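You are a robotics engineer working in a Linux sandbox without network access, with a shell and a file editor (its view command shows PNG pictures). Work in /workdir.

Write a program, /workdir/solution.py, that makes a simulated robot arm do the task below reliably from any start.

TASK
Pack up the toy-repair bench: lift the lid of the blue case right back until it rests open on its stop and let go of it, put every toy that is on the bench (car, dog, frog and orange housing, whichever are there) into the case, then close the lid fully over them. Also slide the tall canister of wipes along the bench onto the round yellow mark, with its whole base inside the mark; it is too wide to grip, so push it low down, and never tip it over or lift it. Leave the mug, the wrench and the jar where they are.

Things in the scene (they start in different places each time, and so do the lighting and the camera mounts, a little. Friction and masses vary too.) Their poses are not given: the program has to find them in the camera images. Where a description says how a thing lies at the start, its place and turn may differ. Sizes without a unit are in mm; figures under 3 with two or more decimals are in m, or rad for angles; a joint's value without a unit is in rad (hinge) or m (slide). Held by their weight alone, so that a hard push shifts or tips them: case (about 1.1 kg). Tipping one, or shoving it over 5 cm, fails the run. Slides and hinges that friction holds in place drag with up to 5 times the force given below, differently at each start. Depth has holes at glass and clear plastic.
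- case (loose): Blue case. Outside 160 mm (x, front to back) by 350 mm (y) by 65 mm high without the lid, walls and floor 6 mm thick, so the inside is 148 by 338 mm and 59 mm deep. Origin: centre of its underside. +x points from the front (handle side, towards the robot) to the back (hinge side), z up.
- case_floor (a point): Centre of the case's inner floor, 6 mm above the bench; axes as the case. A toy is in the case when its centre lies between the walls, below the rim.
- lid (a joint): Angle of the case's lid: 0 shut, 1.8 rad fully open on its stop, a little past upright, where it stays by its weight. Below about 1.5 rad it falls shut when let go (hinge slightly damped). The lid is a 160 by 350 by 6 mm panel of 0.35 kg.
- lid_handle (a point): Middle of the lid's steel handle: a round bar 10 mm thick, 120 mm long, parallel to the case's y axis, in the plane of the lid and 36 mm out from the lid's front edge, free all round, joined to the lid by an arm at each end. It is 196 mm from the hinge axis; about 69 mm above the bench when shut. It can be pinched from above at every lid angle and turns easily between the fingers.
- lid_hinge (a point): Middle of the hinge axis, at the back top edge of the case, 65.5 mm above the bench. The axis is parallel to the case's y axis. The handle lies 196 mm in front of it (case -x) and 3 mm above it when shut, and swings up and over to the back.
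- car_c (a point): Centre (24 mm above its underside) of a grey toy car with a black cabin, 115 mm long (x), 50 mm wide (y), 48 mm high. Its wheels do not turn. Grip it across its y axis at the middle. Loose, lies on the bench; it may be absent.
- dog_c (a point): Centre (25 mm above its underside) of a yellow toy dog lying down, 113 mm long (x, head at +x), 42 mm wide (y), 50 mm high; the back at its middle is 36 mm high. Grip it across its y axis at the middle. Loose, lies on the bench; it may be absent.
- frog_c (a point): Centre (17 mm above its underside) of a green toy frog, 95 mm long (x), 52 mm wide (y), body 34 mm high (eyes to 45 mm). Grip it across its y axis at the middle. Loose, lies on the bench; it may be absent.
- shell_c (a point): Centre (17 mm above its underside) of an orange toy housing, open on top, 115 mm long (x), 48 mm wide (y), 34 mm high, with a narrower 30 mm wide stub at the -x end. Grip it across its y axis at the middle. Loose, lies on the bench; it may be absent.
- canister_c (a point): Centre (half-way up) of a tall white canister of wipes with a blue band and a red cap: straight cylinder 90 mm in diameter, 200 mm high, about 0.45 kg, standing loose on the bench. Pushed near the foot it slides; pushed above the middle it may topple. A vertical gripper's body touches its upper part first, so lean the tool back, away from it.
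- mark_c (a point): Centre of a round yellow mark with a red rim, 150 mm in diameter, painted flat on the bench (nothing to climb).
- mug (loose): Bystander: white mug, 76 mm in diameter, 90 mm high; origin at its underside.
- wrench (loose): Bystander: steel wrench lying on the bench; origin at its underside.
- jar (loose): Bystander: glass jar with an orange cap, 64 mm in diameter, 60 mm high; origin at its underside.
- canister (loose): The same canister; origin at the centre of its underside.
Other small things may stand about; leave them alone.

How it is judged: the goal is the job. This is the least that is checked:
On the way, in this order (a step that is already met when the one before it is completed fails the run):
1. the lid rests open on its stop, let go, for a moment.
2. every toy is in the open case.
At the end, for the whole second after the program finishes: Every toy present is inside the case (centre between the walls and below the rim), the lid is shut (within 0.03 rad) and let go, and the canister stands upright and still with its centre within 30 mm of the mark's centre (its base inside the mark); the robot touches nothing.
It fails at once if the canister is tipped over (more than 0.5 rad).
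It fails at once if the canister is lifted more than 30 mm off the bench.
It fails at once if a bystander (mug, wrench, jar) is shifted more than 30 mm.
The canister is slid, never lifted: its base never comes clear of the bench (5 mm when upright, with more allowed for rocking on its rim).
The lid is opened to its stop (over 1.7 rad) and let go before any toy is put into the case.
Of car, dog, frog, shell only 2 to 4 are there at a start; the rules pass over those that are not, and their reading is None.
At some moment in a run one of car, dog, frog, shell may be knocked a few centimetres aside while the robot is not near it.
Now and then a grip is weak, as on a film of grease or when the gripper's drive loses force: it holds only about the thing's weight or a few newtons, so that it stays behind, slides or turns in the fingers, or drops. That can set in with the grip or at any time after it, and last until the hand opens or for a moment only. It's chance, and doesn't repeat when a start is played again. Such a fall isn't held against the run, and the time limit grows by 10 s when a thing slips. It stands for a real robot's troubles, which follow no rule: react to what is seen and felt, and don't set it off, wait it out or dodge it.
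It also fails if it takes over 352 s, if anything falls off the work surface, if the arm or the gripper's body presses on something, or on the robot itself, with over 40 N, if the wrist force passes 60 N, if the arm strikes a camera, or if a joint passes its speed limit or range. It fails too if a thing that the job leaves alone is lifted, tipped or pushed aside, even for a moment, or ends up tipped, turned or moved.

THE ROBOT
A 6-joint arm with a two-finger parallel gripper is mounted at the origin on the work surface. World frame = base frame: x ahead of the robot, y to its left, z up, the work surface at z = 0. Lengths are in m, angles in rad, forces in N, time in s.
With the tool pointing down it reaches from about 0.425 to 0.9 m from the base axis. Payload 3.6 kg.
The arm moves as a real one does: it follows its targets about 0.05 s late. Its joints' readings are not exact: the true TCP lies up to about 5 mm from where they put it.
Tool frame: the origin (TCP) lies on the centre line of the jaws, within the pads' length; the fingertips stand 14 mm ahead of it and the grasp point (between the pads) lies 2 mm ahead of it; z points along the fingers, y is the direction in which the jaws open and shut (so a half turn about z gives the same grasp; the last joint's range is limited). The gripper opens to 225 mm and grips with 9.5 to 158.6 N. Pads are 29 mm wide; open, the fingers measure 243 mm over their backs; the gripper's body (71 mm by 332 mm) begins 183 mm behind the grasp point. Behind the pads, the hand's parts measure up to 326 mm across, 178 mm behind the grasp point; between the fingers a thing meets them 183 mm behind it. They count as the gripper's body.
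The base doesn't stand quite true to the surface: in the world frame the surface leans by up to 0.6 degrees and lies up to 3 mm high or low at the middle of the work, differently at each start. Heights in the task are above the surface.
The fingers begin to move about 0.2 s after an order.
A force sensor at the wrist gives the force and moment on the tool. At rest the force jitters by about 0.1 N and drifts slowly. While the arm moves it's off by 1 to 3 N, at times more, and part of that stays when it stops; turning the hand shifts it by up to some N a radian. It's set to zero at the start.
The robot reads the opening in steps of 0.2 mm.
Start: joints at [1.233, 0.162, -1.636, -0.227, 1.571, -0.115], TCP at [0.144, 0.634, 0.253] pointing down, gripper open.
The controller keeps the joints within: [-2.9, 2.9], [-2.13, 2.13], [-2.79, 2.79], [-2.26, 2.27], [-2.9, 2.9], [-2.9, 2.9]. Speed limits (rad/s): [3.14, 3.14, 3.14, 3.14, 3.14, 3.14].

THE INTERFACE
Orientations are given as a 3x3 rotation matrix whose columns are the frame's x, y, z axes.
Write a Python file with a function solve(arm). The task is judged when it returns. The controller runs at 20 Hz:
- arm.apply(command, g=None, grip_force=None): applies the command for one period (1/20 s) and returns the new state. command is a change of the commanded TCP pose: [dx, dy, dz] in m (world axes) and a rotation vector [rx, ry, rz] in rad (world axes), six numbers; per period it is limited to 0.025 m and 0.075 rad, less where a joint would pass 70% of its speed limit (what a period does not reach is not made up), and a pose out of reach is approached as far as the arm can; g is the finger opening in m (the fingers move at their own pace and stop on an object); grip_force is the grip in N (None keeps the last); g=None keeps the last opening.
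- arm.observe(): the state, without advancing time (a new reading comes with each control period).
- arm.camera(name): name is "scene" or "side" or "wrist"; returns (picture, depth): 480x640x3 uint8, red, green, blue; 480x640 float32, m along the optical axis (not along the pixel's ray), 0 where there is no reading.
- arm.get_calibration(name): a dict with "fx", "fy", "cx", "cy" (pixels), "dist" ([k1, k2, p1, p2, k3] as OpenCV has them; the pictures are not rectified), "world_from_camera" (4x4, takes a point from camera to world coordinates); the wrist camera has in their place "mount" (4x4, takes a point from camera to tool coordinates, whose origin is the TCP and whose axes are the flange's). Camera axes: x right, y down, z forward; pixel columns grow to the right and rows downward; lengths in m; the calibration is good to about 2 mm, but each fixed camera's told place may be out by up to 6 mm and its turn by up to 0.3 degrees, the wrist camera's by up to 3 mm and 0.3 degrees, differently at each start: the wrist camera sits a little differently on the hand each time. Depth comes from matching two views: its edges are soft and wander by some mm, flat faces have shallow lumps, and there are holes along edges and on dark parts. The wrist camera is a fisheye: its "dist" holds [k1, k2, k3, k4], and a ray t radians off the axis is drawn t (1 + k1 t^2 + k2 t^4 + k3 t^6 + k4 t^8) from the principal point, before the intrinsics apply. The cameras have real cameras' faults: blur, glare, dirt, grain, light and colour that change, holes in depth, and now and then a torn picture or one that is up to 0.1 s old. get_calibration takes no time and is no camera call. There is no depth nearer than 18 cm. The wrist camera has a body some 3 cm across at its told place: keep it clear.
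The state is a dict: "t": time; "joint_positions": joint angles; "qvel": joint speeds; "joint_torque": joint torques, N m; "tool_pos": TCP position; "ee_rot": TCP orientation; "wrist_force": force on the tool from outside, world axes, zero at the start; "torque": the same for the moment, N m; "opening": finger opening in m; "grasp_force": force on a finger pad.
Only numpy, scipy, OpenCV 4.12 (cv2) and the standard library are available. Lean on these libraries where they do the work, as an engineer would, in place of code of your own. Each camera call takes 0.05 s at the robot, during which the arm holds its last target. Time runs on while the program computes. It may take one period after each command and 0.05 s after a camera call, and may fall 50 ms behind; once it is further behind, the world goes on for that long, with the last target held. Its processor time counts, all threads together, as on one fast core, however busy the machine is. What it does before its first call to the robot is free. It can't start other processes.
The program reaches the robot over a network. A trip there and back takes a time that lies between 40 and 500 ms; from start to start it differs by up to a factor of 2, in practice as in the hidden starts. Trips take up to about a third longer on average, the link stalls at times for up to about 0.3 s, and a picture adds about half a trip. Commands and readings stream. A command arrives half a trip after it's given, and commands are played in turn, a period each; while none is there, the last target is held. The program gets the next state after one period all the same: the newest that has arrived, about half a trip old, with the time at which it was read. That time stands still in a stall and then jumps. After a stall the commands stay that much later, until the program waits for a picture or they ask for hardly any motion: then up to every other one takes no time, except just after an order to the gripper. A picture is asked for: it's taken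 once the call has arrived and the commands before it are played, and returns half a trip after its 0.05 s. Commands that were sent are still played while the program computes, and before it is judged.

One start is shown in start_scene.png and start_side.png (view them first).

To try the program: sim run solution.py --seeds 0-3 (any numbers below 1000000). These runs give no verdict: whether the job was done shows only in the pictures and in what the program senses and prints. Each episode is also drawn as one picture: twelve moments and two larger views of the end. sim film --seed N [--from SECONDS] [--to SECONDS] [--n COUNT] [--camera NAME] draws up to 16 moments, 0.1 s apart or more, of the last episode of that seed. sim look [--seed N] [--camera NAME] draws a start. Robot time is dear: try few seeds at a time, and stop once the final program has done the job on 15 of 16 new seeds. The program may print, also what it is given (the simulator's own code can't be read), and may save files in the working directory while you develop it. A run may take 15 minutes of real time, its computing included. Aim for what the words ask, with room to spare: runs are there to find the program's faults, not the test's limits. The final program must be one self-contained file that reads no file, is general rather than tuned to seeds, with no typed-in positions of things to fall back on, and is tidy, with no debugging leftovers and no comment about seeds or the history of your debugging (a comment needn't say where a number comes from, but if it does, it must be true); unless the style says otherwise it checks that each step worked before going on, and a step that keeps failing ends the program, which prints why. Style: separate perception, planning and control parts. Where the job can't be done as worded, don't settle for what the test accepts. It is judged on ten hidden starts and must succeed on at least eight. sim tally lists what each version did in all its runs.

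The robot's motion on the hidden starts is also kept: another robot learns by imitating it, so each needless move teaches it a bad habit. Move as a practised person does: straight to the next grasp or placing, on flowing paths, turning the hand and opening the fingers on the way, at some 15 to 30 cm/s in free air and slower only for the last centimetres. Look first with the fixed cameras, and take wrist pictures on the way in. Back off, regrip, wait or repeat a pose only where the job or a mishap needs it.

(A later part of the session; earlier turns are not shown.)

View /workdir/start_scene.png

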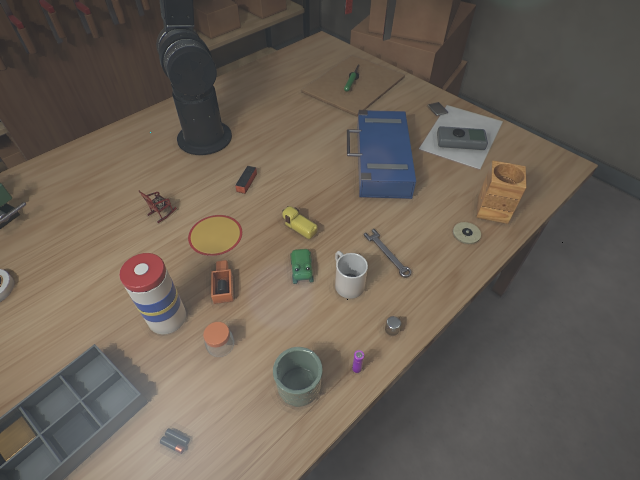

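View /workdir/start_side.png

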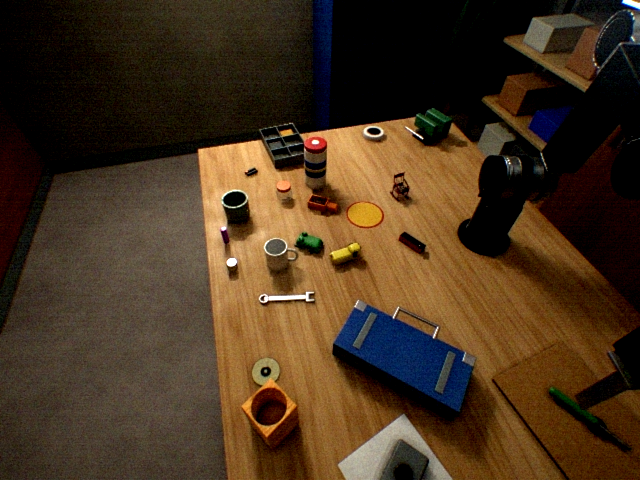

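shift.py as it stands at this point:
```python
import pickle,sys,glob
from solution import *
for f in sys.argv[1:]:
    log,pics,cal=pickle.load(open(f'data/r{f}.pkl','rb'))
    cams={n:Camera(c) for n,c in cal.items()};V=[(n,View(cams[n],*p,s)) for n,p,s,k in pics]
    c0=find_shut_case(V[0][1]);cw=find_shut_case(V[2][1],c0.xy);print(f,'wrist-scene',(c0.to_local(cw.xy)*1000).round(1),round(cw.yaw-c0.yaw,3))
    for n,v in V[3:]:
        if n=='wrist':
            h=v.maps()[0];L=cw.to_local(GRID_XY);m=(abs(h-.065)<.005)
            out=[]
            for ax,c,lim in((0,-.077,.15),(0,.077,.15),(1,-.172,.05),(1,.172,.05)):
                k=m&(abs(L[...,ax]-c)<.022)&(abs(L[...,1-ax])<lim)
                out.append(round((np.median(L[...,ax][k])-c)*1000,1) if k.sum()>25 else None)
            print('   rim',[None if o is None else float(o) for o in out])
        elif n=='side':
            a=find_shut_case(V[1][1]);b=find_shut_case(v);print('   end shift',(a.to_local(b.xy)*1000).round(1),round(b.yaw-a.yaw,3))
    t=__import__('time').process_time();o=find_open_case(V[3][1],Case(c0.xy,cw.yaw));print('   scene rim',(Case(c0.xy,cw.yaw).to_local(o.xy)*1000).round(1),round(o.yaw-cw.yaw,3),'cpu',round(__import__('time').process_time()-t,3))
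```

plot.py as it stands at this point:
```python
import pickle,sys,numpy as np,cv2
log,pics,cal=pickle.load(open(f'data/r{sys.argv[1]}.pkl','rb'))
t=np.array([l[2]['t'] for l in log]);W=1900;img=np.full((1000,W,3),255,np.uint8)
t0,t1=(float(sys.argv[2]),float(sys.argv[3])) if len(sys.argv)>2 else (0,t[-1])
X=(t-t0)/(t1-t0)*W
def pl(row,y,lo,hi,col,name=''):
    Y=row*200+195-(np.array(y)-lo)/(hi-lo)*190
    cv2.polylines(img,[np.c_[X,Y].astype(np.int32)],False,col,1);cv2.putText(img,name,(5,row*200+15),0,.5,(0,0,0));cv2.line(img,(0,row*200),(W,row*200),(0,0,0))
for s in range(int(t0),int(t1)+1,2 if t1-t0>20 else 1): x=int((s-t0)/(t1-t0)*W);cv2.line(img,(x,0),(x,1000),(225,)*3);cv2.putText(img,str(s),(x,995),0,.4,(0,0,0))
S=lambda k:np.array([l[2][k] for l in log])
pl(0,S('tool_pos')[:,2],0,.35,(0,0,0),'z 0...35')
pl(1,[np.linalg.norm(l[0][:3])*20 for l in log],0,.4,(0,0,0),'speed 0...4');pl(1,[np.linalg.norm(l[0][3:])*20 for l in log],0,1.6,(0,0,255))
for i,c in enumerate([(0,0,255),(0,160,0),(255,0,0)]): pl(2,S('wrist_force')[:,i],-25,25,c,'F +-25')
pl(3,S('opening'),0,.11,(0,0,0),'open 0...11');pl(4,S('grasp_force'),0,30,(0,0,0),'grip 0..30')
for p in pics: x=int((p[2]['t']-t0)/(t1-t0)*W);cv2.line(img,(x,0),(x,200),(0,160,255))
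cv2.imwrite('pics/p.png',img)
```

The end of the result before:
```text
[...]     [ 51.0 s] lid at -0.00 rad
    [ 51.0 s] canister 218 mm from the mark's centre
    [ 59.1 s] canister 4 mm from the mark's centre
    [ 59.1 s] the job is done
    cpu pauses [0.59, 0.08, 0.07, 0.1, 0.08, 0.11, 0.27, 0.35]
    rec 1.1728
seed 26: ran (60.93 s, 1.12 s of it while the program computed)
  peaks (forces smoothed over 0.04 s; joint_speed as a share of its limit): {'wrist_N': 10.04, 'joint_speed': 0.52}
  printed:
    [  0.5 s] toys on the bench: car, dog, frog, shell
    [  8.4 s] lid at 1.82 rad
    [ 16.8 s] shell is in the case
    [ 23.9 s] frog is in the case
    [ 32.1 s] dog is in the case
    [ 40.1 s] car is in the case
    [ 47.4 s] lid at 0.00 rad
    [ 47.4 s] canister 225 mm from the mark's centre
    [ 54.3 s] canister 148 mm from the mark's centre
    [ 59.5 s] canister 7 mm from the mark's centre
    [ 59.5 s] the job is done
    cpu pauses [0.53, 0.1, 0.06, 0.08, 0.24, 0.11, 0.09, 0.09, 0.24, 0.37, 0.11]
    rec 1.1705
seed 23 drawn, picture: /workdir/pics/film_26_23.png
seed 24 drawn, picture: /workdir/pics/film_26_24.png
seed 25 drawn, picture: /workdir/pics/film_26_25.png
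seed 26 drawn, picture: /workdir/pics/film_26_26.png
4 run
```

```bash
cd /workdir; sim film --seed 24 --from 12.5 --to 17 --n 12; sim film --seed 24 --from 26 --to 31.2 --n 12;  python3 shift.py 1.1616 1.1728 1.1705; python3 plot.py 1.1616
```

View /workdir/pics/film_26_24.png

View /workdir/pics/p.png

```text
picture: /workdir/pics/part_0_24.png
picture: /workdir/pics/part_1_24.png
1.1616 wrist-scene [5.7 1. ] 0.009
   rim [12.6, 14.2, None, -1.6]
   rim [9.7, 9.8, -4.0, -5.0]
   rim [6.9, 8.4, 4.6, None]
   end shift [12.  -0.2] 0.029
   scene rim [8.3 2.1] 0.04 cpu 0.013
1.1728 wrist-scene [5.8 7. ] 0.018
   rim [15.1, 15.0, 3.6, None]
   rim [14.7, 14.6, 1.2, None]
   rim [13.4, 12.4, 3.0, 0.8]
   rim [14.9, 13.2, 1.5, None]
   rim [17.5, 18.6, 5.2, None]
   end shift [18.2  2. ] 0.009
   scene rim [18.4  5.2] -0.008 cpu 0.006
1.1705 wrist-scene [ 2.6 -5.4] 0.003
   rim [8.1, 8.2, 2.6, None]
   rim [6.9, None, -0.4, -0.8]
   rim [10.1, 9.0, -3.8, None]
   rim [7.0, 6.3, 0.3, -1.6]
   rim [11.2, 12.6, 7.3, None]
   end shift [12.5 -0.2] 0.005
   end shift [11.8 -0.3] 0.008
   scene rim [13.5 -0. ] 0.002 cpu 0.007
```

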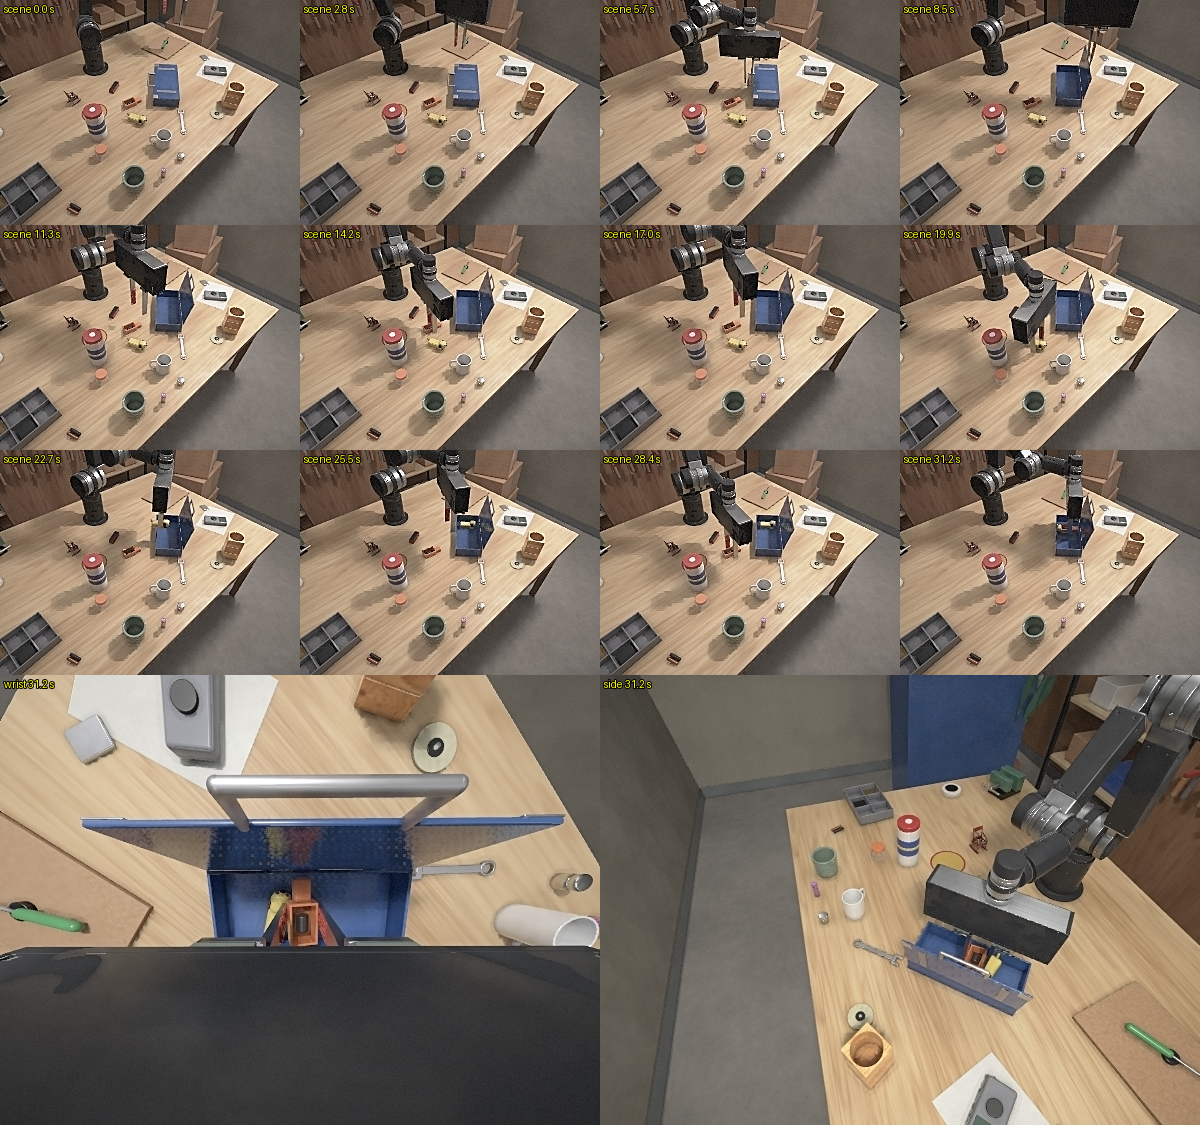

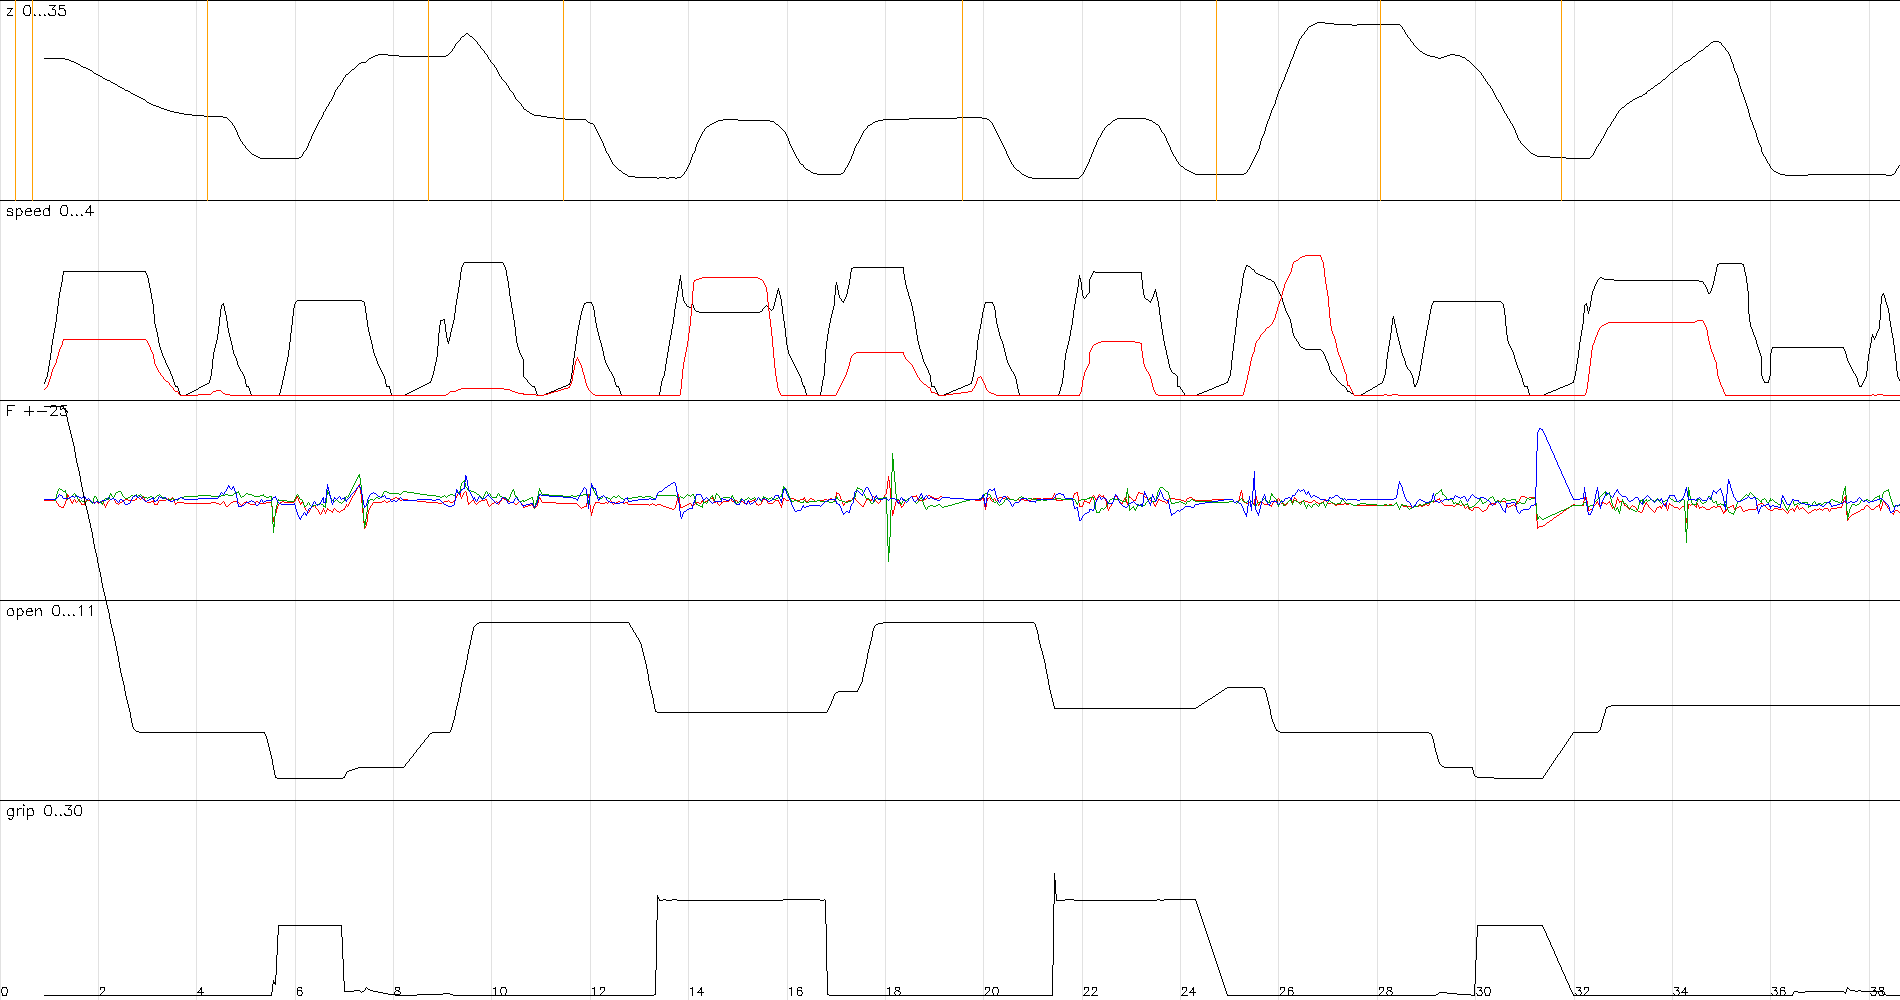

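```bash
cd /workdir; sim film --seed 24 --from 19.6 --to 25 --n 16 --camera wrist; python3 - <<'E'
import pickle,numpy as np
for f in('1.1728','1.1705'):
    log,pics,cal=pickle.load(open(f'/workdir/data/r{f}.pkl','rb'))
    S=[l[2] for l in log if 5<l[2]['t']<9.3];i=next(k for k,s in enumerate(S) if s['opening']<.011);s0=S[i-5]
    u=S[-1]['tool_pos'][:2]-s0['tool_pos'][:2]; u=s0['ee_rot'][:2,1]*np.sign(u@s0['ee_rot'][:2,1])
    for s in S[i-3:i+55:2]:
        d=s['tool_pos']-s0['tool_pos'];F=s['wrist_force']-s0['wrist_force'];x=.196-d[:2]@u;z=d[2]+.003
        print('%.2f th %.2f r %.1f Fx %.1f Fz %.1f open %.1f g %.1f'%(s['t'],np.arctan2(z,x),1000*np.hypot(x,z),F[:2]@u,F[2],s['opening']*1000,s['grasp_force']))
E
```

View /workdir/pics/part_2_24.png

```text
picture: /workdir/pics/part_2_24.png
5.92 th 0.01 r 196.2 Fx 0.1 Fz 0.6 open 26.7 g 0.0
6.03 th 0.01 r 196.3 Fx 0.0 Fz 0.6 open 13.6 g 0.0
6.12 th 0.01 r 196.4 Fx 0.7 Fz 0.0 open 9.6 g 11.0
6.21 th 0.01 r 196.4 Fx 0.2 Fz 0.1 open 9.6 g 11.0
6.32 th 0.01 r 196.3 Fx 0.2 Fz 0.1 open 9.6 g 11.0
6.41 th 0.01 r 196.3 Fx 0.3 Fz -0.1 open 9.6 g 11.0
6.53 th 0.01 r 196.4 Fx 2.6 Fz 0.1 open 9.6 g 11.0
6.62 th 0.01 r 199.5 Fx -1.6 Fz -5.8 open 9.6 g 11.0
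6.70 th 0.06 r 200.4 Fx -2.7 Fz -3.0 open 9.6 g 11.0
6.79 th 0.13 r 199.6 Fx -2.2 Fz -2.3 open 9.6 g 11.0
6.88 th 0.22 r 198.4 Fx -2.3 Fz -0.8 open 9.6 g 11.0
6.98 th 0.33 r 197.1 Fx -2.5 Fz 0.3 open 9.6 g 11.0
7.06 th 0.40 r 196.2 Fx -3.2 Fz -1.0 open 9.6 g 11.0
7.22 th 0.57 r 194.5 Fx -1.3 Fz -1.4 open 9.6 g 11.0
7.22 th 0.58 r 194.5 Fx -1.3 Fz -1.5 open 9.6 g 11.0
7.41 th 0.78 r 194.6 Fx 1.8 Fz 2.3 open 9.6 g 11.0
7.53 th 0.87 r 194.6 Fx 2.3 Fz 3.7 open 11.2 g 0.3
7.62 th 0.92 r 194.0 Fx -4.9 Fz -0.6 open 15.3 g 1.5
7.69 th 1.00 r 193.7 Fx -2.9 Fz 1.8 open 16.0 g 1.3
7.82 th 1.13 r 193.3 Fx -3.3 Fz 4.9 open 16.0 g 1.6
7.88 th 1.20 r 193.1 Fx -3.2 Fz 4.0 open 16.0 g 1.1
8.03 th 1.35 r 192.4 Fx -1.4 Fz 4.0 open 16.0 g 0.8
8.12 th 1.45 r 192.0 Fx -0.4 Fz 2.9 open 16.0 g 0.6
8.22 th 1.54 r 191.6 Fx -0.9 Fz 2.6 open 16.0 g 0.4
8.28 th 1.61 r 191.4 Fx 1.9 Fz 2.8 open 16.0 g 0.3
8.28 th 1.61 r 191.4 Fx 1.9 Fz 2.8 open 16.0 g 0.3
8.28 th 1.61 r 191.4 Fx 1.9 Fz 2.8 open 16.0 g 0.3
8.57 th 1.76 r 191.9 Fx 1.3 Fz 0.6 open 16.0 g 0.1
9.28 th 1.80 r 193.1 Fx 0.2 Fz 0.8 open 35.7 g 0.1
5.33 th 0.01 r 196.5 Fx -0.8 Fz -0.4 open 31.5 g 0.0
5.45 th 0.01 r 196.8 Fx -0.4 Fz -0.2 open 17.1 g 0.0
5.54 th 0.01 r 197.0 Fx 2.1 Fz 0.0 open 9.6 g 11.0
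5.62 th 0.01 r 196.9 Fx 1.5 Fz 0.4 open 9.6 g 11.0
5.71 th 0.01 r 196.9 Fx 1.4 Fz 0.2 open 9.6 g 11.0
5.83 th 0.01 r 197.0 Fx 1.4 Fz 0.2 open 9.6 g 11.0
5.95 th 0.01 r 200.0 Fx -0.5 Fz -6.8 open 9.6 g 11.0
6.03 th 0.05 r 201.0 Fx 0.5 Fz -5.4 open 9.6 g 11.0
6.15 th 0.15 r 200.8 Fx -3.3 Fz -3.6 open 9.6 g 11.0
6.24 th 0.24 r 199.8 Fx -2.2 Fz -2.1 open 9.6 g 11.0
6.33 th 0.32 r 198.8 Fx -3.2 Fz -0.9 open 9.6 g 11.0
6.44 th 0.44 r 197.3 Fx -2.0 Fz -0.7 open 9.6 g 11.0
6.54 th 0.54 r 196.0 Fx -1.7 Fz -1.9 open 9.6 g 11.0
6.63 th 0.64 r 195.9 Fx -1.6 Fz -1.5 open 9.6 g 11.0
6.73 th 0.76 r 196.0 Fx -3.4 Fz 0.3 open 9.6 g 11.0
6.83 th 0.85 r 195.6 Fx -2.7 Fz 0.8 open 9.6 g 11.0
6.95 th 0.98 r 194.8 Fx -3.7 Fz 2.4 open 15.1 g 1.8
7.05 th 1.08 r 194.3 Fx -4.2 Fz 4.4 open 16.0 g 1.9
7.15 th 1.19 r 193.8 Fx -2.6 Fz 3.6 open 16.0 g 1.3
7.25 th 1.29 r 193.2 Fx -2.4 Fz 2.1 open 16.0 g 0.9
7.34 th 1.39 r 192.7 Fx -1.7 Fz 1.5 open 16.0 g 0.7
7.44 th 1.49 r 192.1 Fx -2.1 Fz 1.7 open 16.0 g 0.5
7.53 th 1.58 r 191.6 Fx 0.4 Fz 1.3 open 16.0 g 0.3
7.65 th 1.67 r 191.0 Fx 0.8 Fz 0.4 open 16.0 g 0.2
7.73 th 1.71 r 191.1 Fx 0.8 Fz -0.9 open 16.0 g 0.1
7.84 th 1.75 r 192.0 Fx 1.0 Fz -0.1 open 16.0 g 0.1
7.94 th 1.78 r 192.7 Fx 0.6 Fz -0.9 open 16.0 g 0.0
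8.04 th 1.79 r 193.1 Fx 0.4 Fz -0.6 open 16.0 g 0.0
8.47 th 1.79 r 193.7 Fx -0.4 Fz -0.1 open 35.7 g 0.0
```

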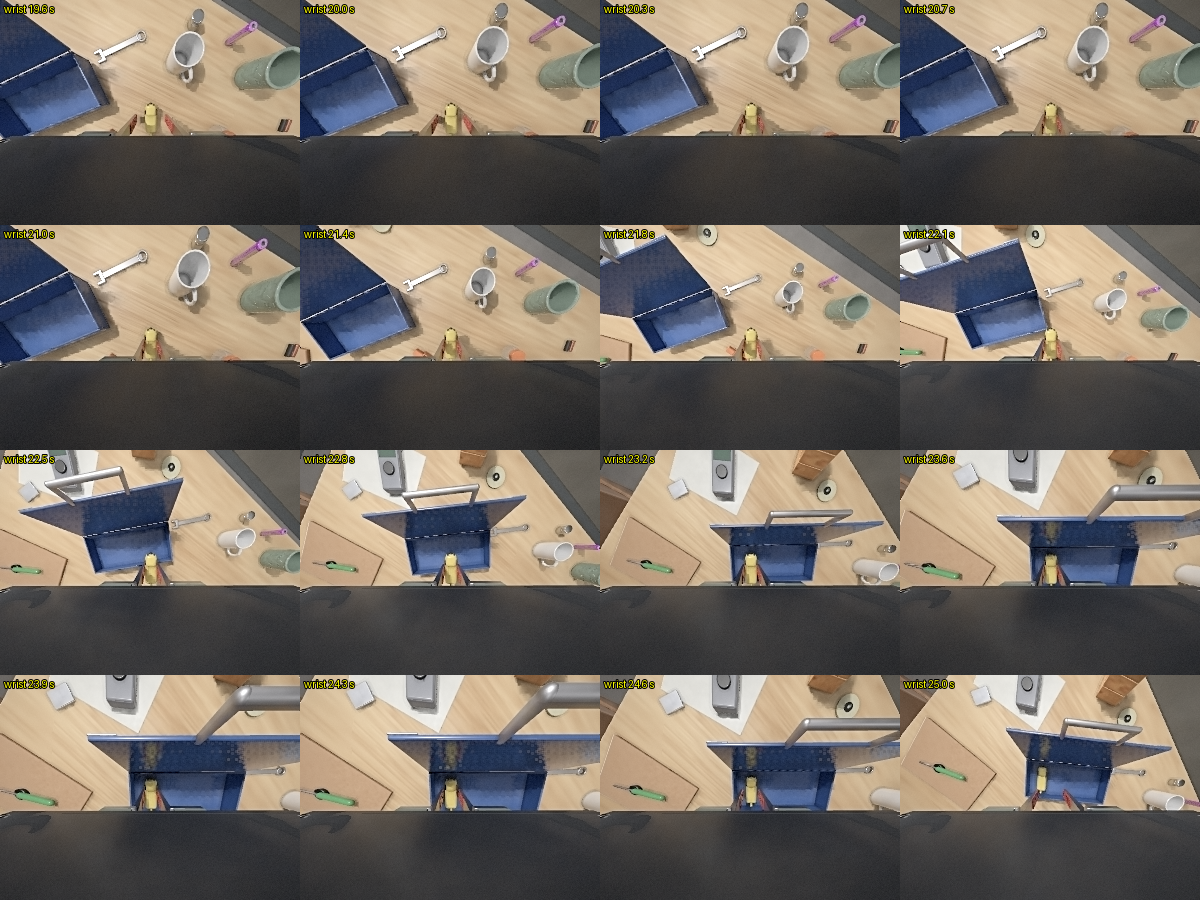

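View /workdir/pics/part_1_24.png

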